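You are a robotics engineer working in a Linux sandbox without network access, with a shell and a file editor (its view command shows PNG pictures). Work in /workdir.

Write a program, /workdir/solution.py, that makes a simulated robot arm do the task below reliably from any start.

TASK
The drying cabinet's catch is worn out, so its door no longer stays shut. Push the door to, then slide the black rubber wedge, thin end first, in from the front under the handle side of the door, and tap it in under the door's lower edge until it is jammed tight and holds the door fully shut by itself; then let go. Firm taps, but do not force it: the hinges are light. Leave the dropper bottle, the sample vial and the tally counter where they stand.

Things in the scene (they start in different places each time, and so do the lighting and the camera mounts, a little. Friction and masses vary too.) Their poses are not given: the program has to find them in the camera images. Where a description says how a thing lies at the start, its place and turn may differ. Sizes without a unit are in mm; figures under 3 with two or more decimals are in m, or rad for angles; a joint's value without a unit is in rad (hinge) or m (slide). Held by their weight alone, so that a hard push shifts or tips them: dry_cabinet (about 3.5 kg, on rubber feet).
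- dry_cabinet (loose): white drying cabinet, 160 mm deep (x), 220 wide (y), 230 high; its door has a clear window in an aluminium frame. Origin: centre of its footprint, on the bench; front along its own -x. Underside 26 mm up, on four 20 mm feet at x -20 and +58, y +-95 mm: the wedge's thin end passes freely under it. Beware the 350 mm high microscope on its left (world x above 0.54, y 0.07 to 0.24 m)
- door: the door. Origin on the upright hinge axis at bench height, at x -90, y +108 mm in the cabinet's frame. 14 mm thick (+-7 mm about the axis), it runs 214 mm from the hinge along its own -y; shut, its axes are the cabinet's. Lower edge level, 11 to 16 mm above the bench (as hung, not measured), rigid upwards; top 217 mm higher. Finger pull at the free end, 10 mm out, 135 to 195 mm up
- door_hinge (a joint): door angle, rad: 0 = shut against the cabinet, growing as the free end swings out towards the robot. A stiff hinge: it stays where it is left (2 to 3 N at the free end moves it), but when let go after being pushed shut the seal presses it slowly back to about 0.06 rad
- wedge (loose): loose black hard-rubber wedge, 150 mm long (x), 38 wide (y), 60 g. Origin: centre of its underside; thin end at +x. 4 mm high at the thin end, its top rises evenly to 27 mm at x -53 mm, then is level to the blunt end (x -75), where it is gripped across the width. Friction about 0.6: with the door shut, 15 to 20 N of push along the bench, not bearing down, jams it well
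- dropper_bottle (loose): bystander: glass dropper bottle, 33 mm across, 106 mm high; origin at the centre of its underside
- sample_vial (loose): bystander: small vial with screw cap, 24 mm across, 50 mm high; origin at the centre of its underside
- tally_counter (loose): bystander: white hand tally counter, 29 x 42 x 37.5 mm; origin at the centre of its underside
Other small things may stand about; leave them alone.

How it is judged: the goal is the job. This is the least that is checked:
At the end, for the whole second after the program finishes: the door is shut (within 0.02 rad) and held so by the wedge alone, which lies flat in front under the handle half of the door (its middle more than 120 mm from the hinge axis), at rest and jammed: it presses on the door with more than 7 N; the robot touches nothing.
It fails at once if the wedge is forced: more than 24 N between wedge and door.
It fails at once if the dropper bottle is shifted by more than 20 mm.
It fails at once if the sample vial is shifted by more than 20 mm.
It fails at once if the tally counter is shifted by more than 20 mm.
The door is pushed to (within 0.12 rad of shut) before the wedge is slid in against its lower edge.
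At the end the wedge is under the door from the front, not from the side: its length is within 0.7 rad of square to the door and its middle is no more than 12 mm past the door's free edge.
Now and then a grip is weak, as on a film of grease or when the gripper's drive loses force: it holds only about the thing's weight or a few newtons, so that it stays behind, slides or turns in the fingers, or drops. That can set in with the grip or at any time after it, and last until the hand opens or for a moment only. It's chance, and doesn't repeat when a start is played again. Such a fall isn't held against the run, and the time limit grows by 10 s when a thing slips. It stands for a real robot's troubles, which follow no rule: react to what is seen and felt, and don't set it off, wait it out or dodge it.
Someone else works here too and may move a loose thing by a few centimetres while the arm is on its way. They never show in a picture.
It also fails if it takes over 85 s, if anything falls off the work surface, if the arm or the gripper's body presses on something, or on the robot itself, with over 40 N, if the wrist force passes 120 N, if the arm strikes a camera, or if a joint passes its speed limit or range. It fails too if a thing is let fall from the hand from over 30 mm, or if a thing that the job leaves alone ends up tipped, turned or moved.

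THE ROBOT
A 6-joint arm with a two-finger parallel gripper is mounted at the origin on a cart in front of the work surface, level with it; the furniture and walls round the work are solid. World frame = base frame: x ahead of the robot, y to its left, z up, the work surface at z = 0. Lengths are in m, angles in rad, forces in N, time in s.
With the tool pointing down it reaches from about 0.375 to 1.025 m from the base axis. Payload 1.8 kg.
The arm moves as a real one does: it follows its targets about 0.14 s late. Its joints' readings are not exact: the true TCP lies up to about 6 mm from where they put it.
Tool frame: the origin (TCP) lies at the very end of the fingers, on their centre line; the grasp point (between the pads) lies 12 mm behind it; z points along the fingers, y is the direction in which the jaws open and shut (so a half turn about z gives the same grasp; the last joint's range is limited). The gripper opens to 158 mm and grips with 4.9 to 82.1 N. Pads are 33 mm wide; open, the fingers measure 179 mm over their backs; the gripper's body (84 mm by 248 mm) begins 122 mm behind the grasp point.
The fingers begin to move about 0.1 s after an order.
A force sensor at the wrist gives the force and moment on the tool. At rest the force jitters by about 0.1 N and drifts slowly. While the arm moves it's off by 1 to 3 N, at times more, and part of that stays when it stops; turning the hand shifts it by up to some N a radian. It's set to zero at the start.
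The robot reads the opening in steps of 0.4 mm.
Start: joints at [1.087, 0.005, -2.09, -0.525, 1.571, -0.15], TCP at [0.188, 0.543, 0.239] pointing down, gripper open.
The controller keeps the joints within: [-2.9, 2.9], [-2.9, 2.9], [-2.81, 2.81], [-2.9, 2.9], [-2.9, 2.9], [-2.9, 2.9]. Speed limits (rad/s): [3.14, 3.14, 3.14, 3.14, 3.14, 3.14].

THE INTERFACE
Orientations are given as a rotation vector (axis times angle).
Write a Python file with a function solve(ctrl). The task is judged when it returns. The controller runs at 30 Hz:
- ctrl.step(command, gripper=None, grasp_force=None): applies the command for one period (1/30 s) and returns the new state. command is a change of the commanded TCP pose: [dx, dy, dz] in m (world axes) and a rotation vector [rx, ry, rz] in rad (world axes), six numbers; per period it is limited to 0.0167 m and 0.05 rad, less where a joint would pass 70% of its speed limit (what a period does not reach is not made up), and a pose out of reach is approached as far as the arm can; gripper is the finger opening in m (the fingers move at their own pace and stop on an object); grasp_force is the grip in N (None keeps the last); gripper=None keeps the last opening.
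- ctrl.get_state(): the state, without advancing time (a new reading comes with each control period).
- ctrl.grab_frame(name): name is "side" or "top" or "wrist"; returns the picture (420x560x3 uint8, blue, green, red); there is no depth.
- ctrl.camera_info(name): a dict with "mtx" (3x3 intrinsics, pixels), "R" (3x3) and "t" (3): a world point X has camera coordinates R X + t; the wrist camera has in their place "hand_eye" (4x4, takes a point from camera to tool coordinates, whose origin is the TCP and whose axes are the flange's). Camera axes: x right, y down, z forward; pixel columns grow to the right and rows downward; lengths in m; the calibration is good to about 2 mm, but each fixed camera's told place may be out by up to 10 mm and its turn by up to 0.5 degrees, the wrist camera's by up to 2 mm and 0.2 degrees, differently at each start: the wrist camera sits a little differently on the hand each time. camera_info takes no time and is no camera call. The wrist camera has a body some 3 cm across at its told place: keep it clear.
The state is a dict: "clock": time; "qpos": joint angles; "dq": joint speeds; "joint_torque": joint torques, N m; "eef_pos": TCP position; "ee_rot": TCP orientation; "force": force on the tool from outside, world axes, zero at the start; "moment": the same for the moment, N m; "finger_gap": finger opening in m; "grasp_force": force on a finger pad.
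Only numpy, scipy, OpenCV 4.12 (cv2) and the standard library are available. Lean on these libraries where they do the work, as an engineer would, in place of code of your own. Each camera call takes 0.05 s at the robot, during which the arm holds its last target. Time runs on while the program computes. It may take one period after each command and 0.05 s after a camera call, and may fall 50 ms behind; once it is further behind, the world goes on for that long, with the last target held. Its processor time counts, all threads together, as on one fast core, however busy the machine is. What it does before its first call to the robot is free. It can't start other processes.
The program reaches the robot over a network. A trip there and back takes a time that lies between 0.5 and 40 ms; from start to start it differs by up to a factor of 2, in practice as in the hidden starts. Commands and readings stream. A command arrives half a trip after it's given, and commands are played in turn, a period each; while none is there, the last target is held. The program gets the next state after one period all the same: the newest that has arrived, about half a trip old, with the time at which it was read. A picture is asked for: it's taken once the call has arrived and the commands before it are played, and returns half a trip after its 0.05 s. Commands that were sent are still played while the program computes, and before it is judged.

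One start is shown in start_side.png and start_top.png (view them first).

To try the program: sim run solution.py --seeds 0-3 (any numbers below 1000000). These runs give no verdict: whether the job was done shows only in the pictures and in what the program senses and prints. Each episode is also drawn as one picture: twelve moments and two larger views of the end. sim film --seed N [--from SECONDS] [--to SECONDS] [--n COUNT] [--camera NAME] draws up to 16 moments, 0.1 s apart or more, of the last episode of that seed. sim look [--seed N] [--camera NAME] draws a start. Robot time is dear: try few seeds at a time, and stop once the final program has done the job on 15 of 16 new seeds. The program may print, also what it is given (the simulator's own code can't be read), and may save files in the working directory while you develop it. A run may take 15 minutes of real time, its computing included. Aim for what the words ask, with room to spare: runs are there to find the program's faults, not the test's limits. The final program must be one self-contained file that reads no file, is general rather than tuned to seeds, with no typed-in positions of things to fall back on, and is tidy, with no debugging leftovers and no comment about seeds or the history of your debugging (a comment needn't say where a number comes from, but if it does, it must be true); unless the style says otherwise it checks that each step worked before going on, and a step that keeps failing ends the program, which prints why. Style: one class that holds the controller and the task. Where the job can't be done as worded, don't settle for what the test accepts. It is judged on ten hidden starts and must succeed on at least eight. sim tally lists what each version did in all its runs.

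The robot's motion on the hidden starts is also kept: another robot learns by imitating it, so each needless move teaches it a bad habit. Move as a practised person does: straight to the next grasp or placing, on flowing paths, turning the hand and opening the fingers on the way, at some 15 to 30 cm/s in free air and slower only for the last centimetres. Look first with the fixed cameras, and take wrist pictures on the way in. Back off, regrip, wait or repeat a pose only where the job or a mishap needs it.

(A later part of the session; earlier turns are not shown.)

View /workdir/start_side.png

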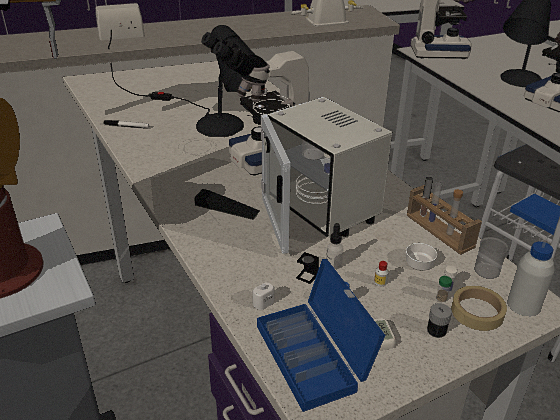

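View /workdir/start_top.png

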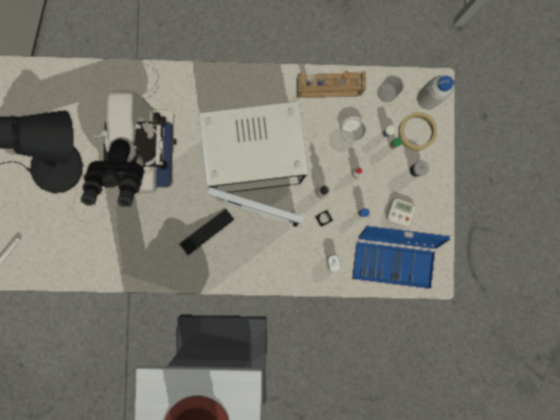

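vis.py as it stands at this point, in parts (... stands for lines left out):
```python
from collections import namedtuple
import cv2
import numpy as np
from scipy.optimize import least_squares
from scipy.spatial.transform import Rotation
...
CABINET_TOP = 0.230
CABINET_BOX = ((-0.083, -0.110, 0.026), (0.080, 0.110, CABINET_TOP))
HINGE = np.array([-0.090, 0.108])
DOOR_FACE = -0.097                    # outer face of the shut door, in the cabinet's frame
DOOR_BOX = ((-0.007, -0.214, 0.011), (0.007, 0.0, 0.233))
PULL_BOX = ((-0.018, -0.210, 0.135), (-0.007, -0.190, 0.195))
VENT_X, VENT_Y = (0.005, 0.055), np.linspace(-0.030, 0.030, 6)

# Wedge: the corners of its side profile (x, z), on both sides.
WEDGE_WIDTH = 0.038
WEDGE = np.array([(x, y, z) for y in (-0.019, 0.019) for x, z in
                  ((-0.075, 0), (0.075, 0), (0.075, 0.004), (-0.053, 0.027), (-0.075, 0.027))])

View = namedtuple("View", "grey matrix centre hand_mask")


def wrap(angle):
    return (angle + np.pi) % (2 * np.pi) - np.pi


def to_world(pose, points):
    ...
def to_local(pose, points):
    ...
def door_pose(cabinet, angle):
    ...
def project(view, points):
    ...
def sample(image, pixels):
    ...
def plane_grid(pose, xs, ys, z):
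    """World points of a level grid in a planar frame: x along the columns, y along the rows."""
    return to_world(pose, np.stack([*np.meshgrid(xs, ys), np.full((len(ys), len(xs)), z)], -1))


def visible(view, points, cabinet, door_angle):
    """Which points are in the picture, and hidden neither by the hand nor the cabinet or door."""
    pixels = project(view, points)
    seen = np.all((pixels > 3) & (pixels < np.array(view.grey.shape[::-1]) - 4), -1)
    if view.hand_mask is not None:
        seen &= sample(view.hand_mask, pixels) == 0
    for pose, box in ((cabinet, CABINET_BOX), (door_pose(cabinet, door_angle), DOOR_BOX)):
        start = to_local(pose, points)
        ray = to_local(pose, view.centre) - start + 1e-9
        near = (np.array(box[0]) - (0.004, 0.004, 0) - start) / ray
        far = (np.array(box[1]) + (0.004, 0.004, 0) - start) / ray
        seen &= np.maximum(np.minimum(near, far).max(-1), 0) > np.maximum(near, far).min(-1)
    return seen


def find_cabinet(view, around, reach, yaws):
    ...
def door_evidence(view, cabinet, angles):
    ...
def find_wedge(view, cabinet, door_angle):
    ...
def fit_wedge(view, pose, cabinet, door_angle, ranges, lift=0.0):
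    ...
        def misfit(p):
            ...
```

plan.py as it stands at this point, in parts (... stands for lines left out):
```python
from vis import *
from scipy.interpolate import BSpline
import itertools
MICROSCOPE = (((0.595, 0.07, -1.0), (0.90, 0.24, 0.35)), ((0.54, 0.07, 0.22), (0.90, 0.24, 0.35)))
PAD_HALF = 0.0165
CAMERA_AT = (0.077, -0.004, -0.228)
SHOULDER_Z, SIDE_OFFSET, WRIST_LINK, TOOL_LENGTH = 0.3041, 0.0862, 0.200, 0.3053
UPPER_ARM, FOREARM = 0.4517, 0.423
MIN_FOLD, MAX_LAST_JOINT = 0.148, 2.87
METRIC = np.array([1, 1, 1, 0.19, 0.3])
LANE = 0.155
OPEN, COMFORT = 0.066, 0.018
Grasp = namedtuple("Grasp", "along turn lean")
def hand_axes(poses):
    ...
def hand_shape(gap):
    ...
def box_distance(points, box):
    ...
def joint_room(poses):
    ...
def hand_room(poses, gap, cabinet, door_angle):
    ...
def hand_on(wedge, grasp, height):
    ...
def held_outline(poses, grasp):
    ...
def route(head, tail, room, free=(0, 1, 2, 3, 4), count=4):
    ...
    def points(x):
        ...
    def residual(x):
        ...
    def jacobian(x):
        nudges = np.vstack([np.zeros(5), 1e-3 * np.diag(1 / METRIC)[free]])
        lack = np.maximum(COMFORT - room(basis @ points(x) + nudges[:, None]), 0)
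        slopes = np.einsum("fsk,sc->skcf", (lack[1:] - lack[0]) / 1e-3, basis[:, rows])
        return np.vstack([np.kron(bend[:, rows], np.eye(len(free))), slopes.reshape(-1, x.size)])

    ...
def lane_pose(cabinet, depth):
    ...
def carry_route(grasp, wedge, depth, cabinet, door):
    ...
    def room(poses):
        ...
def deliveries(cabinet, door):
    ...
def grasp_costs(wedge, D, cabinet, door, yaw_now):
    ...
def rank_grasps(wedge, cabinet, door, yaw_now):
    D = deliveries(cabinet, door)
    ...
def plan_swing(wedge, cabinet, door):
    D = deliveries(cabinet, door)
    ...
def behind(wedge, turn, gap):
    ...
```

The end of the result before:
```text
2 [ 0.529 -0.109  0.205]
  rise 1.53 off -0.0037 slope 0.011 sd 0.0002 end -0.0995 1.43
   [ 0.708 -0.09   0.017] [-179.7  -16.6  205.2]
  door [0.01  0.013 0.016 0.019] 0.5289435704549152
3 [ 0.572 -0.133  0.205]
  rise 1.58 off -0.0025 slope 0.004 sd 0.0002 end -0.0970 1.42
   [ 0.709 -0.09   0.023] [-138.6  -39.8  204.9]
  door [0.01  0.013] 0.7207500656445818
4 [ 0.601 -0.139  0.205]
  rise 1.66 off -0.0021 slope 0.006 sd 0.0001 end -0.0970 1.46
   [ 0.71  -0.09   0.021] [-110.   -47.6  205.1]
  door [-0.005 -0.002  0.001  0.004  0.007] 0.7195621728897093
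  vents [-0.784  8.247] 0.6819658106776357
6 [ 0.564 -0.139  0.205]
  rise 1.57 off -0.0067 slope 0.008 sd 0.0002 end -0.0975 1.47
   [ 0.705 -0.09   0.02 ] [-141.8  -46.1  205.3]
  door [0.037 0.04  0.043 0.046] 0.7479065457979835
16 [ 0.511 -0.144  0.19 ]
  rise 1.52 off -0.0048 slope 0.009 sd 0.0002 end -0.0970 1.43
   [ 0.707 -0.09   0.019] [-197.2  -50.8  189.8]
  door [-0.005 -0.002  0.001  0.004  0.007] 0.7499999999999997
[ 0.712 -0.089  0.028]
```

```bash
cd /workdir; cat > solution.py <<'E'
"""Push the drying cabinet's door to, and jam it shut with the rubber wedge.

The fixed cameras find the cabinet, the door and the wedge, and the wrist camera refines them on
the way in. The wedge is carried just above the bench, slid under the door, released, and tapped
home with the fingertips, so that the hand neither bears down on it nor levers it. Where the wide
gripper body has no room to grasp it, a fingertip first swings the wedge round on the bench.

Things have planar poses (x, y, yaw). The hand's pose is (x, y, z, yaw, tilt): yaw is the heading
of the camera side of the hand, and a positive tilt points the fingers towards that side.
Units are m, rad, N and s.
"""
from collections import deque, namedtuple
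from itertools import product

import cv2
import numpy as np
from scipy.interpolate import BSpline
from scipy.ndimage import minimum_filter1d
from scipy.optimize import least_squares
from scipy.spatial.transform import Rotation

# Cabinet and door, each in its own frame. A box is (lowest corner, highest corner).
CABINET_TOP, CABINET_FRONT, CABINET_SIDE = 0.230, -0.080, 0.110
CABINET_BOX = ((-0.083, -CABINET_SIDE, 0.026), (0.080, CABINET_SIDE, CABINET_TOP))
VENT_X, VENT_Y = (0.005, 0.055), np.linspace(-0.030, 0.030, 6)
HINGE = (-0.090, 0.108)
DOOR_FACE = -0.097                                  # outer face of the shut door, in the cabinet's frame
DOOR_BOX = ((-0.007, -0.214, 0.011), (0.007, 0.0, 0.233))
DOOR_KEEP_OUT = ((-0.015, -0.214, -1.0), (0.1, 0.005, 0.233))    # with the finger pull and the gap behind
DOOR_FOOTPRINT = ((-0.007, -0.220), (0.17, 0.005))
DOOR_AJAR = 0.07                                    # allowance for the seal pressing the door back
MICROSCOPE = (((0.595, 0.07, -1.0), (0.90, 0.24, 0.35)),         # stand
              ((0.540, 0.07, 0.22), (0.90, 0.24, 0.35)))         # overhanging eyepieces

# Wedge: the corners of its side profile, on both sides.
HALF_LENGTH, HALF_WIDTH, WEDGE_FRICTION = 0.075, 0.019, 0.6
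WEDGE = np.array([(x, y, z) for y in (-HALF_WIDTH, HALF_WIDTH) for x, z in
                  ((-0.075, 0), (0.075, 0), (0.075, 0.004), (-0.053, 0.027), (-0.075, 0.027))])
WEDGE_FOOTPRINT = np.array(list(product(np.linspace(-HALF_LENGTH, HALF_LENGTH, 7), (-HALF_WIDTH, HALF_WIDTH))))
BLUNT_GRIP = -0.058

# Arm and hand.
SHOULDER_Z, UPPER_ARM, FOREARM, SIDE_OFFSET, WRIST_LINK, TOOL_LENGTH = 0.3041, 0.4517, 0.423, 0.0862, 0.2, 0.3053
MIN_FOLD, WRIST_RANGE = 0.148, 2.87                 # shoulder to wrist at the elbow's limit; joints 4 and 6
PAD_HALF, FINGER_THICKNESS = 0.0165, 0.011
PERIOD, LAG = 1 / 30, 0.14
METRIC = np.array([1, 1, 1, 0.19, 0.3])             # path length per unit of each pose coordinate
SPEED, ACCELERATION = 0.27, 0.7
MIN_ROOM, COMFORT = 0.008, 0.018                    # least and preferred clearance

# The job.
PUSH_RADIUS, PUSH_HEIGHT, PUSH_TILT = 0.150, 0.205, 0.25
LANE = 0.158                                        # from the hinge to where the wedge goes in
GRASP_GAP, RELEASE_GAP, TAP_GAP, GRIP_FORCE = 0.066, 0.056, 0.012, 40.0
TIP_HEIGHT, TAP_HEIGHT = 0.0065, 0.009              # lowest corner of the fingers above the bench
TAP_FORCE, JAMMED_FORCE = 17.5, 15.5
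SHUT_ANGLE = 0.014
MAX_ATTEMPTS, TIME_LIMIT = 8, 72.0

View = namedtuple("View", "grey matrix centre hand_mask")
# along: place on the wedge; turn: 0 with the camera over the thin end, -pi with it over the blunt end;
# lean: tilt of the hand towards the blunt end; depth: how far past the door's face it can bring the thin end.
Grasp = namedtuple("Grasp", "along turn lean depth cost", defaults=(0.0, 0.0))
# The wedge turns by `angle` about its point `pivot`, pushed at `along` by a hand of this yaw and greatest tilt.
Swing = namedtuple("Swing", "pivot angle along yaw tilt")


class JobFailed(Exception):
    """A step cannot be done, or keeps failing."""


# ---------------------------------------------------------------------------------------- geometry

def wrap(angle):
    return (angle + np.pi) % (2 * np.pi) - np.pi


def heading(yaw):
    return np.array([np.cos(yaw), np.sin(yaw)])


def to_world(pose, points):
    """Points (2D or 3D) from the frame of a planar pose to the world."""
    out = np.array(points, float)
    c, s = heading(pose[2])
    out[..., :2] = out[..., :2] @ np.array([[c, s], [-s, c]]) + pose[:2]
    return out


def to_local(pose, points):
    out = np.array(points, float)
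    c, s = heading(pose[2])
    out[..., :2] = (out[..., :2] - pose[:2]) @ np.array([[c, -s], [s, c]])
    return out


def plane_grid(pose, xs, ys, z):
    """World points of a level grid in a planar frame: x along the columns, y along the rows."""
    return to_world(pose, np.stack([*np.meshgrid(xs, ys), np.full((len(ys), len(xs)), z)], -1))


def box_distance(points, box):
    """Signed distance from points to an axis-aligned box."""
    beyond = [np.maximum(low - points[..., k], points[..., k] - high) for k, (low, high) in enumerate(zip(*box))]
    return np.sqrt(sum(np.maximum(b, 0) ** 2 for b in beyond)) + np.minimum(np.maximum.reduce(beyond), 0)


def door_pose(cabinet, angle):
    return np.r_[to_world(cabinet, HINGE), cabinet[2] - angle]


def hand_axes(poses):
    """The tool's x, y and z axes, as rows."""
    (cy, sy), (ct, st) = heading(poses[..., 3]), heading(poses[..., 4])
    return np.stack([np.stack([ct * cy, ct * sy, st], -1), np.stack([sy, -cy, 0 * st], -1),
                     np.stack([st * cy, st * sy, -ct], -1)], -2)


def hand_rotation(pose):
    return Rotation.from_matrix(hand_axes(pose).T)


def raised(pose, height):
    return pose + (0, 0, height, 0, 0)


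def advanced(pose, yaw, distance):
    return pose + np.r_[distance * heading(yaw), 0, 0, 0]


def hand_on(wedge, grasp, height=TIP_HEIGHT):
    """Pose of the hand across the wedge."""
    return np.r_[to_world(wedge, (grasp.along, 0)), height + PAD_HALF * abs(np.sin(grasp.lean)),
                 wrap(wedge[2] + grasp.turn + 0.1) - 0.1, grasp.lean * np.cos(grasp.turn)]


def hand_behind(wedge, turn, gap):
    """Pose of the hand behind the blunt end, leaning away from the door as far as the elbow allows."""
    along = -HALF_LENGTH - PAD_HALF - gap
    lean = np.clip((np.hypot(*to_world(wedge, (along, 0))) - 0.372) / 0.28, -0.15, 0.12)
    return hand_on(wedge, Grasp(along, turn, lean), TAP_HEIGHT)


def swung(wedge, pivot, angle):
    yaw = wedge[2] + angle
    return np.r_[to_world(wedge, (pivot, 0)) - pivot * heading(yaw), yaw]


def swing_poses(wedge, swing, step=0.2):
    """Poses of the closed hand through a swing; the first is just clear of the wedge's side."""
    poses = []
    for angle in np.linspace(0, swing.angle, round(abs(swing.angle) / step) + 1):
        turned = swung(wedge, swing.pivot, angle)
        thickness = np.abs(heading(swing.yaw - turned[2])) @ (FINGER_THICKNESS, PAD_HALF + 0.01 * swing.tilt)
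        aside = HALF_WIDTH + thickness + (0.009 if angle == 0 else 0)
        place = to_world(turned, (swing.along, aside * np.sign(swing.pivot * swing.angle)))
        tilt = np.clip((np.hypot(*place) - 0.375) / 0.25, 0, swing.tilt)
        poses.append((*place, TIP_HEIGHT + PAD_HALF * np.sin(tilt), swing.yaw, tilt))
    return np.array(poses)


# ------------------------------------------------------------------------------- room and routes

def hand_shape(gap):
    """The hand as spheres (x, y, z, radius) in the tool frame."""
    body = product((-0.042, 0.042), np.linspace(-0.124, 0.124, 9), (-0.134, -0.215), (0,))
    fingers = [(x, side * (gap / 2 + back), z, 0) for x, side, (back, z) in
               product((-PAD_HALF, PAD_HALF), (-1, 1), ((FINGER_THICKNESS, 0), (0.025, -0.08)))]
    ends = [(0, 0.124, -0.134, 0), (0, -0.124, -0.134, 0)]
    camera, bracket, wrist = (0.077, -0.004, -0.228, 0.02), (-0.07, 0, -0.14, 0.025), (0, 0, -TOOL_LENGTH, 0.05)
    return np.array([*body, *fingers, *ends, camera, bracket, wrist])


def joint_room(poses):
    """Margins to the elbow's and the wrist's limits, scaled like clearances: MIN_ROOM at the limit."""
    axes = hand_axes(poses)
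    tool_x, tool_z = axes[..., 0, :], axes[..., 2, :]
    wrist = poses[..., :3] - TOOL_LENGTH * tool_z
    base = np.arctan2(wrist[..., 1], wrist[..., 0])
    base -= np.arcsin(np.minimum(SIDE_OFFSET / np.hypot(wrist[..., 0], wrist[..., 1]), 1))
    outward = np.stack([*heading(base), 0 * base], -1)
    link = np.cross(tool_z, np.cross((0, 0, 1), outward))
    link /= np.linalg.norm(link, axis=-1, keepdims=True)
    fourth_axis = wrist - WRIST_LINK * link
    out, up = np.sum(fourth_axis * outward, -1), fourth_axis[..., 2] - SHOULDER_Z
    span = np.hypot(out, up)
    bend = np.arccos(np.clip((span ** 2 + FOREARM ** 2 - UPPER_ARM ** 2) / (2 * span * FOREARM), -1, 1))
    fourth = np.arctan2(np.sum(link * outward, -1), link[..., 2]) - np.arctan2(out, up) - bend
    sixth = np.arctan2(np.sum(tool_x * np.cross(tool_z, link), -1), np.sum(tool_x * link, -1))
    sixth = base - poses[..., 3] + wrap(sixth - base + poses[..., 3])
    fold = np.hypot(out, np.maximum(up, 0))         # below the shoulder the wrist must also clear the base
    turn = WRIST_RANGE - np.maximum(np.abs(fourth), np.abs(sixth))
    return np.stack([fold - MIN_FOLD, 0.1 * turn], -1) + MIN_ROOM


def hand_room(poses, gap, cabinet, door_angle):
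    """For each pose, the clearances to the cabinet, the door, the microscope and the joint limits."""
    shape = hand_shape(gap)
    points = poses[..., None, :3] + shape[:, :3] @ hand_axes(poses)
    solids = [(to_local(cabinet, points), CABINET_BOX),
              (to_local(door_pose(cabinet, door_angle), points), DOOR_KEEP_OUT),
              *((points, box) for box in MICROSCOPE)]
    room = [(box_distance(local, box) - shape[:, 3]).min(-1) for local, box in solids]
    return np.concatenate([np.stack(room, -1), joint_room(poses)], -1)


def spline(control):
    """The B-spline, over 0 to 1, that starts and ends on the first and last control points."""
    degree = min(3, len(control) - 1)
    knots = np.r_[[0] * degree, np.linspace(0, 1, len(control) - degree + 1), [1] * degree]
    return BSpline(knots, np.asarray(control), degree)


def curve(*control):
    return spline(control)(np.linspace(0, 1, 240))


def route(head, tail, room, free=(0, 1, 2, 3, 4), count=4):
    """A smooth path that leaves along `head` and arrives along `tail`, bent in its `free` coordinates to keep
    room(poses) comfortable in between. Returns the path and the least room there."""
    control = np.vstack([head, np.linspace(head[-1], tail[0], count + 2)[1:-1], tail])
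    rows, free, unit = np.arange(count) + len(head), list(free), np.eye(len(control))
    basis = spline(unit)(np.linspace(0, 1, 4 * len(control)))
    basis = basis[basis[:, rows].sum(1) > 0.1]
    tension = 0.06 * np.vstack([np.diff(unit, 2, axis=0), 0.6 * np.diff(unit, axis=0)])

    def points(x):
        full = control.copy()
        full[np.ix_(rows, free)] = x.reshape(count, -1) / METRIC[free]
        return full

    def residual(x):
        full = points(x)
        return np.r_[(tension @ (full * METRIC)[:, free]).ravel(), np.maximum(COMFORT - room(basis @ full), 0).ravel()]

    def jacobian(x):
        nudges = np.vstack([np.zeros(5), 1e-3 * np.diag(1 / METRIC)[free]])
        lack = np.maximum(COMFORT - room(basis @ points(x) + nudges[:, None]), 0)
        slopes = np.einsum("fsk,sc->skcf", (lack[1:] - lack[0]) / 1e-3, basis[:, rows])
        return np.vstack([np.kron(tension[:, rows], np.eye(len(free))), slopes.reshape(-1, x.size)])

    best = least_squares(residual, (control * METRIC)[np.ix_(rows, free)].ravel(), jacobian, ftol=0.01, max_nfev=14).x
    return curve(*points(best)), room(basis @ points(best)).min()


def arc_length(path):
    return np.r_[0, np.cumsum(np.linalg.norm(np.diff(path, axis=0) * METRIC, axis=1) + 1e-9)]


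def speed_limits(path, length, top_speed, end_speed):
    """The speed allowed along a path: lower in bends and over its last centimetres."""
    tangent = np.gradient(path * METRIC, length, axis=0)
    bend = np.linalg.norm(np.gradient(tangent, length, axis=0), axis=1)
    limit = np.clip(np.sqrt(ACCELERATION / (bend + 1e-6)), 0.04, top_speed)
    limit = np.minimum(limit, end_speed + 3.5 * (length[-1] - length))
    braking = np.minimum.accumulate((limit ** 2 + 2 * ACCELERATION * length)[::-1])[::-1]
    return np.sqrt(braking - 2 * ACCELERATION * length)


# ------------------------------------------------------------------------------------------ vision

def project(view, points):
    pixels = points @ view.matrix[:, :3].T + view.matrix[:, 3]
    return pixels[..., :2] / np.maximum(pixels[..., 2:], 1e-3)


def sample(image, pixels):
    grid = np.asarray(pixels, np.float32).reshape(-1, pixels.shape[-2], 2)
    values = cv2.remap(image, grid, None, cv2.INTER_LINEAR, borderMode=cv2.BORDER_REPLICATE)
    return values.reshape(pixels.shape[:-1])


def grey_at(view, points):
    return sample(view.grey, project(view, points))


def hand_mask(info, gap, size):
    """The wrist camera's pixels that show the hand itself."""
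    view = View(None, info["mtx"] @ np.linalg.inv(info["hand_eye"])[:3], None, None)
    parts = [product((-0.05, 0.045), (-0.12, 0.12), (-0.122, -0.15))]
    for side in (-1, 1):
        parts.append((x, side * (gap / 2 + y), z) for x, (y, z) in
                     product((-0.019, 0.019), ((-0.003, 0.002), (0.013, 0.002), (0.036, -0.09), (0.036, -0.13))))
        parts.append(product((-0.019, 0.019), (side * (gap / 2 - 0.003), side * (gap / 2 + 0.013)), (0.002, -0.06)))
        parts.append(product((-0.03, 0.03), (0, side * (gap / 2 + 0.07)), (-0.12, -0.134)))
    mask = np.zeros(size, np.uint8)
    for part in parts:
        cv2.fillConvexPoly(mask, cv2.convexHull(project(view, np.array(list(part))).astype(np.int32)), 255)
    return mask


def visible(view, points, cabinet, door_angle):
    """Which points are in the picture, and not hidden by the hand, the cabinet, the door or the microscope."""
    pixels = project(view, points)
    seen = np.all((pixels > 3) & (pixels < np.array(view.grey.shape[::-1]) - 4), -1)
    if view.hand_mask is not None:
        seen &= sample(view.hand_mask, pixels) == 0
    for pose, box in ((cabinet, CABINET_BOX), (door_pose(cabinet, door_angle), DOOR_BOX), (np.zeros(3), MICROSCOPE[0])):
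        start = to_local(pose, points)
        ray = to_local(pose, view.centre) - start + 1e-9
        near, far = (np.array(box) + ((-0.004, -0.004, 0), (0.004, 0.004, 0)) - start[..., None, :]).swapaxes(0, -2) \
            .swapaxes(1, -2) / ray if start.ndim == 3 else (np.array(box) + ((-0.004, -0.004, 0), (0.004, 0.004, 0)))[:, None] / ray - start / ray
        seen &= np.maximum(np.minimum(near, far).max(-1), 0) > np.maximum(near, far).min(-1)
    return seen


def find_cabinet(view, around, reach, yaws):
    """The cabinet's pose from the vent slots in its top, and the quality of the match (0 to 1)."""
    cell, half = 0.002, 26
    vent_centre = np.array([np.mean(VENT_X), 0.0])
    fine = (np.arange(4 * (2 * half + 1)) - 4 * half - 1.5) * cell / 4
    slots = np.outer(np.abs(fine[:, None] - VENT_Y).min(1) < 0.002, np.abs(fine) < np.ptp(VENT_X) / 2)
    pattern = cv2.resize(1 - slots.astype(np.float32), (2 * half + 1,) * 2, interpolation=cv2.INTER_AREA)
    pattern = cv2.GaussianBlur(pattern, (0, 0), 0.8)
    axis = np.arange(-reach - half * cell, reach + half * cell, cell)
    origin = np.r_[to_world(around, vent_centre), around[2]]
    top = grey_at(view, plane_grid(origin, axis, axis, CABINET_TOP))
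    matches = []
    for yaw in yaws:
        turn = cv2.getRotationMatrix2D((half, half), -np.degrees(yaw), 1)
        turned = cv2.warpAffine(pattern, turn, pattern.shape, borderValue=1)
        _, quality, _, corner = cv2.minMaxLoc(cv2.matchTemplate(top, turned, cv2.TM_CCOEFF_NORMED))
        turn[:, 2] += corner
        matches.append((quality, turn.astype(np.float32)))
    warp = max(matches, key=lambda match: match[0])[1]
    try:
        quality, warp = cv2.findTransformECC(pattern, top, warp, cv2.MOTION_EUCLIDEAN, (3, 20, 1e-4), None, 1)
    except cv2.error:
        return around, 0.0
    vents = np.r_[to_world(origin, axis[0] + cell * (warp @ (half, half, 1))),
                  origin[2] + np.arctan2(warp[1, 0], warp[0, 0])]
    return np.r_[to_world(vents, -vent_centre), vents[2]], quality


def door_evidence(view, cabinet, angles):
    """For each door angle, how well the door's light top bar and black pull fit a fixed camera's picture."""
    bar = plane_grid((0, 0, 0), (-0.011, -0.004, 0.004, 0.011), np.linspace(-0.205, -0.06, 24), CABINET_TOP)
    pull = np.array([[(x, -0.2, z) for x in (-0.013, -0.024, 0.0)] for z in np.linspace(0.145, 0.19, 8)])
    on_bar, on_pull = (np.log(10 + grey_at(view, np.array([to_world(door_pose(cabinet, a), part) for a in angles])))
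                       for part in (bar, pull))
    edges = np.clip(on_bar[..., 1:3] - on_bar[..., ::3], -0.05, 0.2).mean(1)
    black = np.clip(on_pull[..., 1:].min(-1) - on_pull[..., 0], 0, 0.6).mean(1)
    return edges.sum(1) + edges.min(1) + 0.4 * black


def fit_cabinet_front(view, cabinet):
    """The cabinet's pose from the black seal along its top front edge, seen from close by; None if it is not seen."""
    cell = 0.0005
    xs, ys = CABINET_FRONT + np.arange(-0.04, 0.06, cell), np.arange(-0.07, 0.035, 0.003)
    grey = grey_at(view, plane_grid(cabinet, xs, ys, CABINET_TOP)) + 10
    white_behind = minimum_filter1d(grey, 41, axis=1)[:, 26:-21]    # wider than the door's top bar
    contrast = np.log(white_behind / grey[:, :-47]).mean(0)
    if contrast.max() < 0.5:
        return None
    first = max(contrast.argmax() - 6, 0)
    rise = (grey[:, 4:] - grey[:, :-4])[:, first:first + 15]
    slope, offset = np.polyfit(ys, xs[first + 2 + rise.argmax(1)], 1)
    cabinet = np.r_[to_world(cabinet, (offset - CABINET_FRONT, 0)), cabinet[2] - slope]
    ys = -CABINET_SIDE + np.arange(-0.04, 0.04, cell)
    seal = np.log(10 + grey_at(view, plane_grid(cabinet, CABINET_FRONT - np.array([0.0015, 0.002]), ys, CABINET_TOP)))
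    darkening = np.convolve(seal.mean(1), np.repeat([-1, 1], 12) / 12, "valid")
    if darkening.max() > 0.5:
        cabinet[:2] = to_world(cabinet, (0, ys[darkening.argmax() + 12] + CABINET_SIDE - 0.001))
    return cabinet


def fit_door_angle(view, cabinet):
    """The angle of the nearly shut door, from its top bar seen from close by."""
    angles = np.arange(-0.02, 0.3, 0.002)
    bar = plane_grid((0, 0, 0), (-0.0055, 0, 0.0055, -0.0085, 0.0085), np.linspace(-0.195, -0.07, 26), CABINET_TOP)
    grey = grey_at(view, np.array([to_world(door_pose(cabinet, angle), bar) for angle in angles]))
    score = (grey[..., :3].min(-1) - grey[..., 3:] @ (0.35, 0.65)).mean(1)
    peak = (score > 0.9 * score.max()) & (np.abs(angles - angles[score.argmax()]) < 0.02)
    return angles[peak].mean() if peak.any() else np.inf


def find_wedge(view, around, reach, yaws, cabinet, door_angle):
    """The wedge's rough pose (either end first) as the best black bar on the bench, and its quality."""
    cell, half = 0.004, 23
    axis = np.arange(-reach - half * cell, reach + half * cell, cell)
    bench = plane_grid((*around[:2], 0), axis, axis, 0.014)
    grey, seen = grey_at(view, bench), visible(view, bench, cabinet, door_angle)
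    if not seen.any():
        return around, 0.0
    black = (seen * np.clip((0.55 - grey / np.percentile(grey[seen], 80)) / 0.2, 0, 1)).astype(np.float32)
    grid = plane_grid((0, 0, 0), *[np.arange(-half, half + 1) * cell] * 2, 0)
    matches = []
    for yaw in yaws:
        x, y, _ = np.abs(np.moveaxis(to_local((0, 0, yaw), grid), -1, 0))
        inside = (x < HALF_LENGTH) & (y < HALF_WIDTH)
        rim = (x < HALF_LENGTH + 0.017) & (y < HALF_WIDTH + 0.023) & ((x > HALF_LENGTH + 0.005) | (y > HALF_WIDTH + 0.007))
        kernel = (inside / inside.sum() - 1.5 * rim / rim.sum()).astype(np.float32)
        _, quality, _, (col, row) = cv2.minMaxLoc(cv2.matchTemplate(black, kernel, cv2.TM_CCORR))
        matches.append((quality, np.r_[bench[row + half, col + half, :2], yaw]))
    quality, pose = max(matches, key=lambda match: match[0])
    return pose, quality


def fit_wedge(view, wedge, ranges, cabinet, door_angle):
    """Fit the wedge's outline to the picture, seeking its edges within each of `ranges` in turn.
    Returns its pose, the height at which it lies, and the share of the visible outline that fits."""
    def placed(state, points):
        return to_world(state, points + (0, 0, state[3]))

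    state, share = np.r_[wedge, 0.0], 0.0
    focal = np.linalg.norm(np.cross(view.matrix[0, :3], view.matrix[2, :3]))
    pixel_size = view.matrix[2] @ np.r_[wedge[:2], 0, 1] / focal
    for reach in ranges:
        corners = project(view, placed(state, WEDGE))
        hull = cv2.convexHull(corners.astype(np.float32), returnPoints=False).ravel()
        points, normals = [], []
        for a, b in zip(hull, np.roll(hull, -1)):
            dx, dy = corners[b] - corners[a]
            count = int(np.hypot(dx, dy) / np.ptp(corners, axis=0).max() * 36)
            points += [WEDGE[a] + (WEDGE[b] - WEDGE[a]) * (k + 0.5) / count for k in range(count)]
            normals += [np.array([dy, -dx]) / (np.hypot(dx, dy) + 1e-9)] * count
        seen = visible(view, placed(state, np.array(points)), cabinet, door_angle)
        if seen.sum() < 20:
            return wedge, 0.0, 0.0
        points, normals = np.array(points)[seen], np.array(normals)[seen]
        span = max(reach / pixel_size, 2.5)
        offsets = np.arange(-span - 1, span + 1.5, 0.5)
        pixels = project(view, placed(state, points))
        profile = np.log(10 + sample(view.grey, pixels[:, None] + normals[:, None] * offsets[:, None]))
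        profile = np.minimum(profile, np.percentile(profile, 90) - 0.55)    # flattens the edges of shadows
        rise = profile[:, 3:] - profile[:, :-3]
        offsets = offsets[:-3] + 0.75
        best = (rise * (1 - 0.3 * np.abs(offsets) / span)).argmax(1)
        edges = pixels + normals * offsets[best, None]
        clear = rise[np.arange(len(best)), best] > 0.1
        anchor = np.r_[state[:3], 0]

        def misfit(x):
            return np.sum((project(view, placed(x, points)) - edges) * normals, 1)

        state = least_squares(lambda x: np.r_[misfit(x) * clear, (x - anchor) * (30, 30, 2, 200)], state,
                              loss="soft_l1", x_scale=(0.01, 0.01, 0.1, 0.01), max_nfev=6).x
        share = np.mean(clear * np.exp(-misfit(state) ** 2 / 2))
    return state[:3], state[3], share


# ----------------------------------------------------------------------------------------- the job

class DoorWedger:
    def __init__(self, ctrl):
        self.ctrl = ctrl
        self.state = ctrl.get_state()
        tool_x = Rotation.from_rotvec(self.state["ee_rot"]).apply((1, 0, 0))
        self.pose = np.r_[self.state["eef_pos"], np.arctan2(tool_x[1], tool_x[0]), 0.0]
        self.sent = deque([np.r_[self.state["clock"], self.pose]], maxlen=12)
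        self.speed = 0.0
        self.gap = self.state["finger_gap"]
        self.camera_shift = {"top": np.zeros(3), "side": np.zeros(3)}
        self.bench = 0.0                # the bench's height by the arm's own readings
        self.cabinet = self.door_angle = self.wedge = None
        self.straddling = False         # the open fingers are on either side of the wedge

    def run(self):
        self.survey()
        self.push_door_to()
        self.look_for_wedge(("side", "top"))
        for _ in range(MAX_ATTEMPTS):
            if self.state["clock"] > TIME_LIMIT:
                break
            if not self.wedge_lined_up():
                self.move_wedge()
            elif self.tap_wedge_home() and self.let_go_and_check():
                return
        raise JobFailed("the wedge still does not hold the door shut after repeated tries")

    # ---- moving

    def step(self, pose, trim=True):
        """Command a pose. With `trim`, also work off the slow error between past commands and the readings."""
        command = np.r_[pose[:3] - self.pose[:3], (hand_rotation(pose) * hand_rotation(self.pose).inv()).as_rotvec()]
        self.sent.append(np.r_[self.state["clock"], pose])
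        if trim:
            times, *coordinates = np.transpose(self.sent)
            due = np.array([np.interp(self.state["clock"] - LAG, times, values) for values in coordinates])
            turn = hand_rotation(due) * Rotation.from_rotvec(self.state["ee_rot"]).inv()
            pace = np.linalg.norm((pose - due) * METRIC) / LAG
            command += np.r_[due[:3] - self.state["eef_pos"], turn.as_rotvec()] * 0.1 / (1 + (pace / 0.08) ** 2)
        self.state = self.ctrl.step(command, self.gap, GRIP_FORCE)
        self.pose = pose

    def hold(self, seconds):
        """Keep still; returns the mean force meanwhile."""
        forces = []
        for _ in range(round(seconds / PERIOD)):
            self.step(self.pose)
            forces.append(self.state["force"])
        self.speed = 0.0
        return np.mean(forces, axis=0)

    def follow(self, path, leave=0.0, top_speed=SPEED, end_speed=0.02, max_force=15.0, abort=lambda: False):
        """Follow a path until the length `leave` is left, and return that rest; None if the move was cut short."""
        length = arc_length(path)
        limits = speed_limits(path, length, top_speed, end_speed)
        rest_force, done = self.state["force"], 0.0
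        while done < length[-1] - leave:
            self.speed = min(self.speed + ACCELERATION * PERIOD, np.interp(done, length, limits))
            done += self.speed * PERIOD
            self.step(np.array([np.interp(done, length, values) for values in path.T]))
            if np.linalg.norm(self.state["force"] - rest_force) > max_force or abort():
                self.speed = 0.0
                return None
        return np.vstack([self.pose, path[length > done + 1e-4], path[-1]])

    def free_route(self, head, tail, door_angle):
        """A route for the empty hand, passing above the wedge."""
        def room(poses):
            return np.concatenate([hand_room(poses, self.gap, self.cabinet, door_angle), poses[..., 2:3] - 0.035], -1)

        return route(head, tail, room)[0]

    def way_out(self):
        """How the empty hand starts a move: upwards from the bench, backwards from the door."""
        if self.pose[2] < 0.05:
            return [self.pose, raised(self.pose, 0.025), raised(self.pose, 0.06)]
        if hand_room(self.pose, self.gap, self.cabinet, self.door_angle)[1] < MIN_ROOM:
            return [self.pose, advanced(self.pose, self.cabinet[2], -0.03)]
        return [self.pose]

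    def back_off(self):
        """After a mishap: free the fingers, rise clear and find the wedge again."""
        self.straddling = False
        self.follow(curve(self.pose, raised(self.pose, 0.06)), max_force=np.inf)
        self.look_for_wedge(("wrist", "side", "top"))

    # ---- looking

    def look(self, name):
        before = self.state
        grey = cv2.cvtColor(self.ctrl.grab_frame(name), cv2.COLOR_BGR2GRAY).astype(np.float32)
        info, self.state = self.ctrl.camera_info(name), self.ctrl.get_state()
        if name == "wrist":
            # The picture is taken early in the call, between these two readings.
            turn = Rotation.from_rotvec([before["ee_rot"], self.state["ee_rot"]]).mean((0.7, 0.3)).as_matrix()
            centre = 0.7 * before["eef_pos"] + 0.3 * self.state["eef_pos"] + turn @ info["hand_eye"][:3, 3]
            rotation = (turn @ info["hand_eye"][:3, :3]).T
            mask = hand_mask(info, self.state["finger_gap"], grey.shape)
        else:
            rotation, centre, mask = info["R"], self.camera_shift[name] - info["R"].T @ info["t"], None
        return View(grey, info["mtx"] @ np.c_[rotation, -rotation @ centre], centre, mask)

    def survey(self):
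        """Find the cabinet, the door and the wedge with the fixed cameras."""
        top, side = self.look("top"), self.look("side")
        from_top, top_quality = find_cabinet(top, np.array([0.7, 0, 0]), 0.27, np.arange(-0.32, 0.33, 0.08))
        from_side, side_quality = find_cabinet(side, from_top, 0.06, (-0.08, 0, 0.08))
        if min(top_quality, side_quality) < 0.7:
            raise JobFailed("no upright cabinet in view; it may have toppled")
        angles = np.arange(0, 1, 0.015)
        self.door_angle = angles[np.argmax(door_evidence(top, from_top, angles) + door_evidence(side, from_side, angles))]
        wedge, quality = find_wedge(top, to_world(from_top, (-0.2, 0.1)), 0.25, np.arange(0, np.pi, np.pi / 20),
                                    from_top, self.door_angle)
        if quality < 0.45:
            raise JobFailed("no wedge in view in front of the door; it may be trapped behind it")
        self.cabinet, self.wedge = from_top, wedge
        self.camera_shift["side"][:2] = from_top[:2] - from_side[:2]
        self.correct_cabinet(np.r_[(from_top[:2] + from_side[:2]) / 2, from_top[2]])

    def correct_cabinet(self, cabinet):
        """Take a better estimate of the cabinet's pose, and shift what the fixed cameras tell to agree with it."""
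        error = np.r_[cabinet[:2] - self.cabinet[:2], 0]
        self.camera_shift = {name: shift + error for name, shift in self.camera_shift.items()}
        self.cabinet, self.wedge = cabinet, self.wedge + error

    def watch_cabinet(self):
        """Follow the cabinet if it has been moved. Returns whether it has; None if it is not seen."""
        cabinet, quality = find_cabinet(self.look("side"), self.cabinet, 0.06, (-0.08, 0, 0.08))
        if quality < 0.7:
            return None
        moved = np.linalg.norm(cabinet[:2] - self.cabinet[:2]) > 0.008
        if moved:
            self.cabinet = cabinet
        return moved

    def measure_door(self):
        """The cabinet's pose and the door's angle from a wrist picture taken above them."""
        view = self.look("wrist")
        cabinet = fit_cabinet_front(view, self.cabinet)
        if cabinet is None:
            raise JobFailed("the cabinet's front edge is not where it should be")
        return cabinet, fit_door_angle(view, cabinet)

    def see_wedge(self, name, reach=0.05, spread=0.32, either_way=True):
        """Update the wedge's pose from one picture; returns whether it was seen."""
        view, scene = self.look(name), (self.cabinet, self.door_angle)
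        ranges = (0.012, 0.005, 0.003)
        wedge, height, share = fit_wedge(view, self.wedge, ranges[1:] if name == "wrist" else ranges, *scene)
        if share < 0.7 or either_way:
            rough, _ = find_wedge(view, self.wedge, reach, self.wedge[2] + np.arange(-spread, spread + 0.01, 0.16), *scene)
            starts = [rough, rough + (0, 0, np.pi)] if either_way else [rough]
            for start in starts:
                other = fit_wedge(view, start, ranges, *scene)
                if other[2] > share + 0.05:
                    wedge, height, share = other
        if share < (0.3 if name == "top" else 0.5):
            return False
        self.wedge = wedge
        self.last = (view, wedge, height, share)
        return True

    def look_for_wedge(self, cameras):
        """Find the wedge near where it was, or failing that further afield."""
        for reach, spread in ((0.05, 0.32), (0.2, 1.6)):
            if any(self.see_wedge(name, reach, spread) for name in cameras):
                return
        raise JobFailed("lost sight of the wedge")

    # ---- the door

    def hand_at_door(self, angle):
        place = to_world(door_pose(self.cabinet, angle), (DOOR_BOX[0][0] - PAD_HALF, -PUSH_RADIUS))
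        return np.r_[place, PUSH_HEIGHT, self.cabinet[2], PUSH_TILT]

    def route_to_door(self):
        """To the door's top rail, and on with the door until the cabinet's front is in the wrist camera's view."""
        angles = np.linspace(self.door_angle + 0.25, min(self.door_angle, 0.22), 3)
        return self.free_route([self.pose], [self.hand_at_door(angle) for angle in angles], self.door_angle)

    def push_door_to(self):
        self.gap = 0.0
        path = self.route_to_door()
        path = self.follow(path, leave=arc_length(path)[-1] / 2)
        if path is not None:
            moved = self.watch_cabinet()
            if moved is None:
                raise JobFailed("the cabinet is no longer upright where it stood; it may have toppled")
            path = self.follow(self.route_to_door() if moved else path, end_speed=0.06, max_force=9.0)
        if path is None:
            raise JobFailed("something blocks the hand or the door")
        self.correct_cabinet(self.measure_door()[0])
        for target in (0.025, 0.0):
            self.follow(curve(self.pose, self.hand_at_door(target)), top_speed=0.06, end_speed=0.012, max_force=5.0)
            self.hold(0.1)
            if self.measure_door()[1] < 0.08:
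                self.door_angle = DOOR_AJAR
                return
        raise JobFailed("the door does not close")

    # ---- bringing the wedge to the door

    def room(self, poses, gap):
        return hand_room(np.asarray(poses), gap, self.cabinet, self.door_angle)

    def lane(self, depth):
        """The wedge's pose square to the door, with its thin end `depth` past the face of the shut door."""
        return np.r_[to_world(self.cabinet, (DOOR_FACE + depth - HALF_LENGTH, HINGE[1] - LANE)), self.cabinet[2]]

    def entry(self, grasp):
        return hand_on(self.lane(min(grasp.depth - 0.012, -0.022)), grasp)

    def usable_grasps(self):
        """The grasps with which the wedge can be delivered and then tapped, each with its best depth."""
        options = [Grasp(*option) for option in product((BLUNT_GRIP, -0.03, 0.0), (0, -np.pi),
                                                        (0.1, 0.0, 0.25, 0.45, -0.15, -0.3, -0.45),
                                                        (0.022, 0.005, -0.025, -0.06))]
        lanes = {depth: self.lane(depth) for depth in {grasp.depth for grasp in options}}
        behind = {(turn, depth): min(self.room(hand_behind(lane, turn, 0.006), RELEASE_GAP).min(),
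                                     joint_room(hand_behind(self.lane(0.06), turn, 0)).min())
                  for turn, (depth, lane) in product((0, -np.pi), lanes.items())}
        rooms = self.room([(hand_on(lanes[grasp.depth], grasp), self.entry(grasp)) for grasp in options], RELEASE_GAP)
        best = {}
        for grasp, room in zip(options, rooms.min((1, 2))):
            room = min(room, behind[grasp.turn, grasp.depth])
            cost = 4 * (grasp.along - grasp.depth) + abs(grasp.lean - 0.1) + 40 * max(COMFORT - room, 0)
            if room > MIN_ROOM and (grasp[:3] not in best or cost < best[grasp[:3]].cost):
                best[grasp[:3]] = grasp._replace(cost=cost)
        if not best:
            raise JobFailed("the place in front of the door is out of reach")
        return list(best.values())

    def rate_grasps(self, wedge, grasps):
        """The cost and the least room of each grasp on a wedge that lies so."""
        poses = np.array([hand_on(wedge, grasp) for grasp in grasps])
        room = self.room([poses, raised(poses, 0.05)], GRASP_GAP).min((0, 2))
        final_yaws = self.cabinet[2] + np.array([grasp.turn for grasp in grasps])
        turning = np.abs(poses[:, 3] - self.pose[3]) + np.abs(final_yaws - poses[:, 3])
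        return np.array([grasp.cost for grasp in grasps]) + 0.12 * turning + 40 * np.maximum(COMFORT - room, 0), room

    def carry_route(self, start, grasp):
        """From the hand's pose `start` to under the door, a centimetre above the bench."""
        door = door_pose(self.cabinet, self.door_angle)

        def footprint(poses):
            c, s = heading(poses[..., 3, None] - grasp.turn)
            x, y = (WEDGE_FOOTPRINT - (grasp.along, 0)).T
            return poses[..., None, :2] + np.stack([c * x - s * y, s * x + c * y], -1)

        def room(poses):
            points = footprint(poses)
            wedge_room = [box_distance(to_local(door, points), DOOR_FOOTPRINT) + 0.006,
                          box_distance(points, np.array(MICROSCOPE[0])[:, :2]), points[..., 1] - rightmost + COMFORT]
            return np.concatenate([self.room(poses, 2 * HALF_WIDTH), np.stack(wedge_room, -1).min(-2)], -1)

        entry, goal = self.entry(grasp), hand_on(self.lane(grasp.depth), grasp)
        entry[2], goal[2] = start[2] + 0.003, start[2] + 0.0015
        # The bystanders stand to the right: the wedge swings no further that way than it has to go.
        rightmost = min(footprint(np.array([start, entry]))[..., 1].min(), to_world(self.cabinet, (0, -CABINET_SIDE))[1])
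        overlap = max(MIN_ROOM - box_distance(to_local(door, footprint(start)), DOOR_FOOTPRINT).min(), 0)
        clear = raised(advanced(start, self.cabinet[2], -overlap), 0.003 if overlap else 0.014)
        return route([start, clear], [entry, (entry + goal) / 2, goal], room, free=(0, 1, 3), count=5)

    def choose_swing(self, grasps):
        """The push with a fingertip that leaves the wedge easiest to grasp."""
        def hardness(wedge):
            cost, room = self.rate_grasps(wedge, grasps)
            return np.min(cost + 60 * np.maximum(0.028 - room, 0))

        door, angles = door_pose(self.cabinet, self.door_angle), np.arange(0, 2.1, 0.2)
        for pivot, places in ((HALF_LENGTH, (BLUNT_GRIP, -0.03)), (-HALF_LENGTH, (0.025,))):
            options = []
            for sense in (1, -1):
                wedges = [swung(self.wedge, pivot, sense * angle) for angle in angles]
                gaps = box_distance(to_local(door, [to_world(w, WEDGE_FOOTPRINT) for w in wedges]), DOOR_FOOTPRINT).min(1)
                wedge_free = np.minimum.accumulate(gaps) > min(gaps[0] - 0.004, 0)
                hard = [hardness(wedge) if free else np.inf for wedge, free in zip(wedges, wedge_free)]
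                for along, yaw, tilt in product(places, (0, -0.5, 0.5), (0.25, 0.6)):
                    swing = Swing(pivot, sense * angles[-1], along, self.cabinet[2] + yaw, tilt)
                    poses = swing_poses(self.wedge, swing)
                    room = np.minimum.accumulate(self.room([raised(poses[0], 0.05), *poses], 0).min(-1))[1:]
                    cost = hard + 60 * np.maximum(0.012 - room, 0) + 0.3 * (angles + tilt) + 4 * along + 0.2 * abs(yaw)
                    options += [(cost[k], swing._replace(angle=sense * angles[k])) for k in range(1, len(angles))
                                if room[k] > MIN_ROOM / 2 and hard[k] < hard[0]]
            if options:
                return min(options)[1]
        raise JobFailed("there is no room to grasp the wedge or to push it free")

    def move_wedge(self):
        """Carry the wedge to the door; where it cannot be grasped, swing it round instead."""
        grasps = self.usable_grasps()
        cost, room = self.rate_grasps(self.wedge, grasps)
        for grasp in [grasps[k] for k in np.argsort(cost) if room[k] > MIN_ROOM][:3]:
            if self.carry_route(hand_on(self.wedge, grasp), grasp)[1] > MIN_ROOM / 2:
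                if self.reach_down(lambda wedge: hand_on(wedge, grasp), GRASP_GAP):
                    self.carry(grasp)
                return
        swing = self.choose_swing(grasps)
        if self.reach_down(lambda wedge: swing_poses(wedge, swing)[0], 0.0):
            self.swing_wedge(swing)

    def reach_down(self, pose_at, gap):
        """Bring the fingers down to pose_at(wedge), checking the wedge's place on the way in.
        Returns False if that needs a new plan."""
        goal, head = pose_at(self.wedge), self.way_out()
        least_room = min(self.room(goal, gap).min(), MIN_ROOM) - 0.003
        held_gap, self.gap = self.gap, gap
        path = self.free_route(head, [raised(goal, 0.075), raised(goal, 0.04), goal], self.door_angle)
        if self.pose[2] < 0.05:         # the fingers change their opening only once they are above the wedge
            self.gap = held_gap
            path = self.follow(path, leave=arc_length(path)[-1] - 0.03, max_force=25.0)
            self.gap = gap
        self.straddling = False
        for leave, first in ((0.13, True), (0.05, False)):
            path = path if path is None else self.follow(path, leave)
            if path is None:
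                break
            seen = self.see_wedge("wrist", either_way=first)
            if not (seen or first):
                self.look_for_wedge(("side", "wrist", "top"))
            change = raised(pose_at(self.wedge), self.bench) - path[-1]
            if np.linalg.norm(change * METRIC) > 0.4 * leave or self.room(path[-1] + change, gap).min() < least_room:
                return False
            blend = np.minimum(arc_length(path) / (leave - 0.025), 1)
            path = path + np.outer(blend ** 2 * (3 - 2 * blend), change)
        if path is not None and self.follow(path, max_force=8.0) is not None:
            return True
        self.back_off()
        return False

    def swing_wedge(self, swing):
        poses = raised(swing_poses(self.wedge, swing, step=0.1), self.bench)
        pushed = self.follow(curve(self.pose, *poses[1:]), top_speed=0.15) is not None
        self.wedge = swung(self.wedge, swing.pivot, swing.angle)
        if pushed:
            self.hold(0.1)
            self.look_for_wedge(("side", "wrist", "top"))
        else:
            self.back_off()

    def carry(self, grasp):
        """Grip the wedge, take it to the door, slide its thin end under, and release it."""
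        def slipped():
            return abs(self.state["finger_gap"] - 2 * HALF_WIDTH) > 0.004

        self.gap = 0.02
        self.hold(0.1)
        self.watch_cabinet()
        path, _ = self.carry_route(self.pose, grasp)
        for _ in range(15):
            if not slipped():
                break
            self.step(self.pose)
        lying = self.pose
        delivered = not slipped() and self.follow(path, max_force=20.0, abort=slipped) is not None
        yaw = self.pose[3] - grasp.turn
        self.wedge = np.r_[self.pose[:2] - grasp.along * heading(yaw), yaw]
        if not delivered:
            self.follow(curve(self.pose, raised(self.pose, lying[2] + 0.002 - self.pose[2])), max_force=5.0)
        self.hold(0.1)
        self.gap = RELEASE_GAP
        self.hold(0.2)
        self.straddling = delivered and self.see_wedge("wrist", either_way=False)
        if not self.straddling:
            self.back_off()

    # ---- tapping it in

    def wedge_lined_up(self):
        """Whether the wedge points under the handle side of the door, near enough to be pushed in."""
        x, y = to_local(self.cabinet, to_world(self.wedge, (HALF_LENGTH, 0)))
        return (x > DOOR_FACE - 0.085 and abs(HINGE[1] - y - LANE) < 0.02
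                and abs(wrap(self.wedge[2] - self.cabinet[2])) < 0.15
                and joint_room(hand_behind(self.wedge, self.hand_turn(), 0.006)).min() > MIN_ROOM / 2)

    def hand_turn(self):
        return -np.pi if self.pose[3] < -np.pi / 2 else 0

    def tap_wedge_home(self):
        """Slide the wedge in with the fingertips until the door is shut, then tap it tight."""
        turn = self.hand_turn()

        def behind(wedge, gap=0.006):
            return hand_behind(wedge, turn, gap)

        if self.straddling:
            self.follow(curve(self.pose, raised(behind(self.wedge), self.bench)), end_speed=0.04)
        elif not self.reach_down(behind, TAP_GAP):
            return False
        self.gap, self.straddling = TAP_GAP, False
        self.hold(0.15)
        rest_force, yaw = self.hold(0.15), self.wedge[2]

        def push():
            """The push along the wedge, and how hard the fingers bear down."""
            force = self.state["force"] - rest_force
            return -force[:2] @ heading(yaw), force[2]

        def depth():
            return to_local(self.cabinet, self.pose[:2])[0] + PAD_HALF + 2 * HALF_LENGTH - DOOR_FACE

        start, touching = self.pose, False
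        while push()[0] < 5.0 and depth() < 0.08:
            touching = touching or push()[0] > 2.2
            speed = 0.014 if touching else np.interp(depth(), (0.0, 0.03), (0.09, 0.028))
            self.speed = min(self.speed + ACCELERATION * PERIOD, speed)
            pose = advanced(self.pose, yaw, self.speed * PERIOD)
            pose[4] += np.clip(behind(np.r_[pose[:2] + (HALF_LENGTH + PAD_HALF) * heading(yaw), yaw], 0)[4] - pose[4], -0.01, 0.01)
            self.step(pose, trim=not touching)
        jammed = depth() < 0.08 and self.tap(yaw, push)
        self.wedge = np.r_[self.pose[:2] + (HALF_LENGTH + PAD_HALF + 0.005) * heading(yaw), yaw]
        if not jammed:
            self.back_off()
        return jammed

    def tap(self, yaw, push):
        """Tap a little deeper each time until the push is firm. Returns whether it became so.

        The wrist gives under the push in a way that makes the fingers bear down, so each stroke
        also ends higher by as much as the last one called for."""
        contact, deeper, higher = self.pose, 0.001, 0.001
        drawn = advanced(contact, yaw, -0.006)

        def stroke(goal, steps):
            start, felt = self.pose, []
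            for k in range(1, steps + 1):
                self.step(start + (goal - start) * (1 - np.cos(np.pi * k / steps)) / 2, trim=False)
                felt.append(push())
            return felt

        stroke(drawn, 7)
        for _ in range(9):
            goal = raised(advanced(contact, yaw, deeper), higher)
            felt = np.array(stroke(goal, 6) + stroke(goal, 3) + stroke(drawn, 7))
            along, down = felt[felt[:, 0].argmax()]
            driving = along - WEDGE_FRICTION * max(down, 0)
            self.note("tap", deeper, higher, along, down, driving)
            if driving > JAMMED_FORCE:
                return True
            deeper += np.clip((TAP_FORCE - driving) / 5000, 0.0004, 0.002)
            higher += np.clip((down - 1.5) / 4000, -0.001, 0.0015)
        return driving > 0.75 * JAMMED_FORCE

    def note(self, *a):
        pass

    def let_go_and_check(self):
        """Withdraw the hand to where the wrist camera sees the top of the door; returns whether it is shut."""
        turn, yaw = self.hand_turn(), self.cabinet[2]
        ahead, height, tilt = (-0.05, 0.27, -0.2) if turn else (-0.095, 0.22, 0.22)
        above = np.r_[to_world(self.cabinet, (DOOR_FACE + ahead, HINGE[1] - LANE)), height, yaw + turn, tilt]
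        self.follow(self.free_route([self.pose, raised(advanced(self.pose, yaw, -0.006), 0.04)], [above], 0.0))
        self.hold(0.1)
        self.cabinet, angle = self.measure_door()
        self.note("door", angle)
        if angle < SHUT_ANGLE:
            return True
        self.look_for_wedge(("wrist", "side"))
        return False


def solve(ctrl):
    cv2.setNumThreads(1)
    try:
        DoorWedger(ctrl).run()
    except JobFailed as reason:
        print(f"Stopped: {reason}.")
    else:
        print("Done: the wedge holds the door shut.")
E
python3 - <<'E'
s=open('/workdir/solution.py').read()
a=s.index("        near, far = (np.array(box)");b=s.index("        seen &= np.maximum(np.minimum(near")
s=s[:a]+"""        near, far = (box[0] - margin - start) / ray, (box[1] + margin - start) / ray
"""+s[b:]
s=s.replace("""    for pose, box in ((cabinet, CABINET_BOX), (door""","""    margin = np.array([0.004, 0.004, 0])
    for pose, box in ((cabinet, CABINET_BOX), (door""")
open('/workdir/solution.py','w').write(s)
E
cat > devtail.py <<'E'

import pickle as _pk, time as _tm, traceback as _tb
np.set_printoptions(precision=3,suppress=True,linewidth=200)
_L={'fr':[],'log':[],'ev':[]}
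def _wrap(name,show):
    f=getattr(DoorWedger,name)
    def g(self,*a,**k):
        t=self.state['clock'];old=_L.get('tag');_L['tag']=name
        r=f(self,*a,**k);_L['tag']=old
        print('%5.2f-%5.2f %s'%(t,self.state['clock'],name),show(self,a,r));return r
    setattr(DoorWedger,name,g)
def _sw(s,a,r):
    _L['ev'].append((len(_L['fr'])-1,s.wedge.copy(),s.cabinet.copy(),r))
    return '%s %s %s h %.4f share %.2f tcp %s'%(a[0],r,s.wedge,*(s.last[2:] if r else (0,0)),s.pose)
_wrap('see_wedge',_sw)
_wrap('survey',lambda s,a,r:(s.cabinet,round(float(s.door_angle),2),s.wedge))
_wrap('measure_door',lambda s,a,r:r)
_wrap('watch_cabinet',lambda s,a,r:r)
_wrap('reach_down',lambda s,a,r:r)
_wrap('carry',lambda s,a,r:np.array(a[0]))
_wrap('swing_wedge',lambda s,a,r:np.array(a[0]))
_wrap('back_off',lambda s,a,r:'')
_wrap('tap',lambda s,a,r:r)
_wrap('tap_wedge_home',lambda s,a,r:r)
DoorWedger.note=lambda s,t,*a:print('   ',t,*['%.4f'%x for x in a])
_look=DoorWedger.look
def look(self,n):
    v=_look(self,n);_L['fr'].append((n,self.state['clock'],tuple(v._replace(grey=v.grey.astype('u1')))));return v
DoorWedger.look=look
_step=DoorWedger.step
def step(self,p,trim=True):
    _step(self,p,trim);_L['log'].append((p,self.state,_L.get('tag')))
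DoorWedger.step=step
def solve(ctrl):
    cv2.setNumThreads(1)
    J=DoorWedger(ctrl)
    try:
        J.run();print('DONE',J.state['clock'])
        EXTRA(J)
    except JobFailed as e: print('STOPPED',e)
    except Exception: print(_tb.format_exc())
    n='%06d'%(abs(ctrl.camera_info('top')['t'][0])*1e8%1e6);print('id',n)
    _pk.dump(_L,open('d/r%s.pkl'%n,'wb'))
def EXTRA(J): pass
E
cat > dev.sh <<'E'
cat solution.py devtail.py $2 > dev.py; sim run dev.py --seeds $1 | tee -a runs.txt
E
sh dev.sh 3
```

```text
seed 3: ran (20.57 s, 0.23 s of it while the program computed)
  peaks (forces smoothed over 0.04 s; joint_speed as a share of its limit): {'wrist_N': 24.86, 'joint_speed': 0.49}; upsets: ['wedge was moved 25 mm at 2.1 s']
  printed:
     0.00- 0.10 survey (array([ 0.708, -0.092,  0.028]), 0.27, array([ 0.436, -0.008,  2.199]))
     1.88- 1.94 watch_cabinet False
     3.64- 3.69 measure_door (array([ 0.709, -0.077,  0.021]), np.float64(0.011999999999999974))
     4.53- 4.58 measure_door (array([ 0.709, -0.077,  0.022]), np.float64(0.008999999999999975))
     4.58- 4.62 see_wedge side True [0.453 0.082 5.376] h -0.0380 share 0.87 tcp [ 0.593 -0.121  0.205  0.021  0.25 ]
     6.14- 6.19 see_wedge wrist True [0.421 0.028 5.362] h -0.0145 share 0.98 tcp [ 0.428  0.086  0.117 -0.767  0.251]
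     4.62- 6.19 reach_down False
     6.38- 6.44 see_wedge wrist True [0.42  0.024 5.362] h -0.0145 share 0.98 tcp [ 0.407  0.08   0.114 -0.844  0.175]
     6.88- 6.92 see_wedge wrist True [0.423 0.024 5.367] h -0.0146 share 0.98 tcp [ 0.385  0.071  0.052 -0.921  0.1  ]
     6.19- 7.53 reach_down True
     7.62- 7.67 watch_cabinet False
    10.04-10.09 see_wedge wrist True [ 0.559 -0.128  0.029] h -0.0057 share 0.89 tcp [ 0.502 -0.132  0.01   0.021  0.1  ]
     7.53-10.09 carry [-0.058  0.     0.1    0.022 -0.32 ]
        tap 0.0010 0.0010 8.0925 4.0026 5.6910
        tap 0.0030 0.0016 10.0053 4.7682 7.1444
        tap 0.0050 0.0024 14.9132 11.2001 8.1932
        tap 0.0069 0.0039 17.3614 12.7457 9.7140
        tap 0.0084 0.0054 20.4551 16.8210 10.3625
        tap 0.0098 0.0069 19.6798 14.9538 10.7076
        tap 0.0112 0.0084 16.6953 8.8799 11.3674
        tap 0.0124 0.0099 14.2802 2.5400 12.7562
        tap 0.0134 0.0102 15.8418 4.9298 12.8840
    12.62-17.66 tap True
    10.09-17.66 tap_wedge_home True
    19.23-19.27 measure_door (array([ 0.711, -0.077,  0.031]), np.float64(-0.0020000000000000157))
        door -0.0020
    DONE 19.275
    id 732304
seed 3 drawn, picture: /workdir/pics/film_17_3.png
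1 run
```

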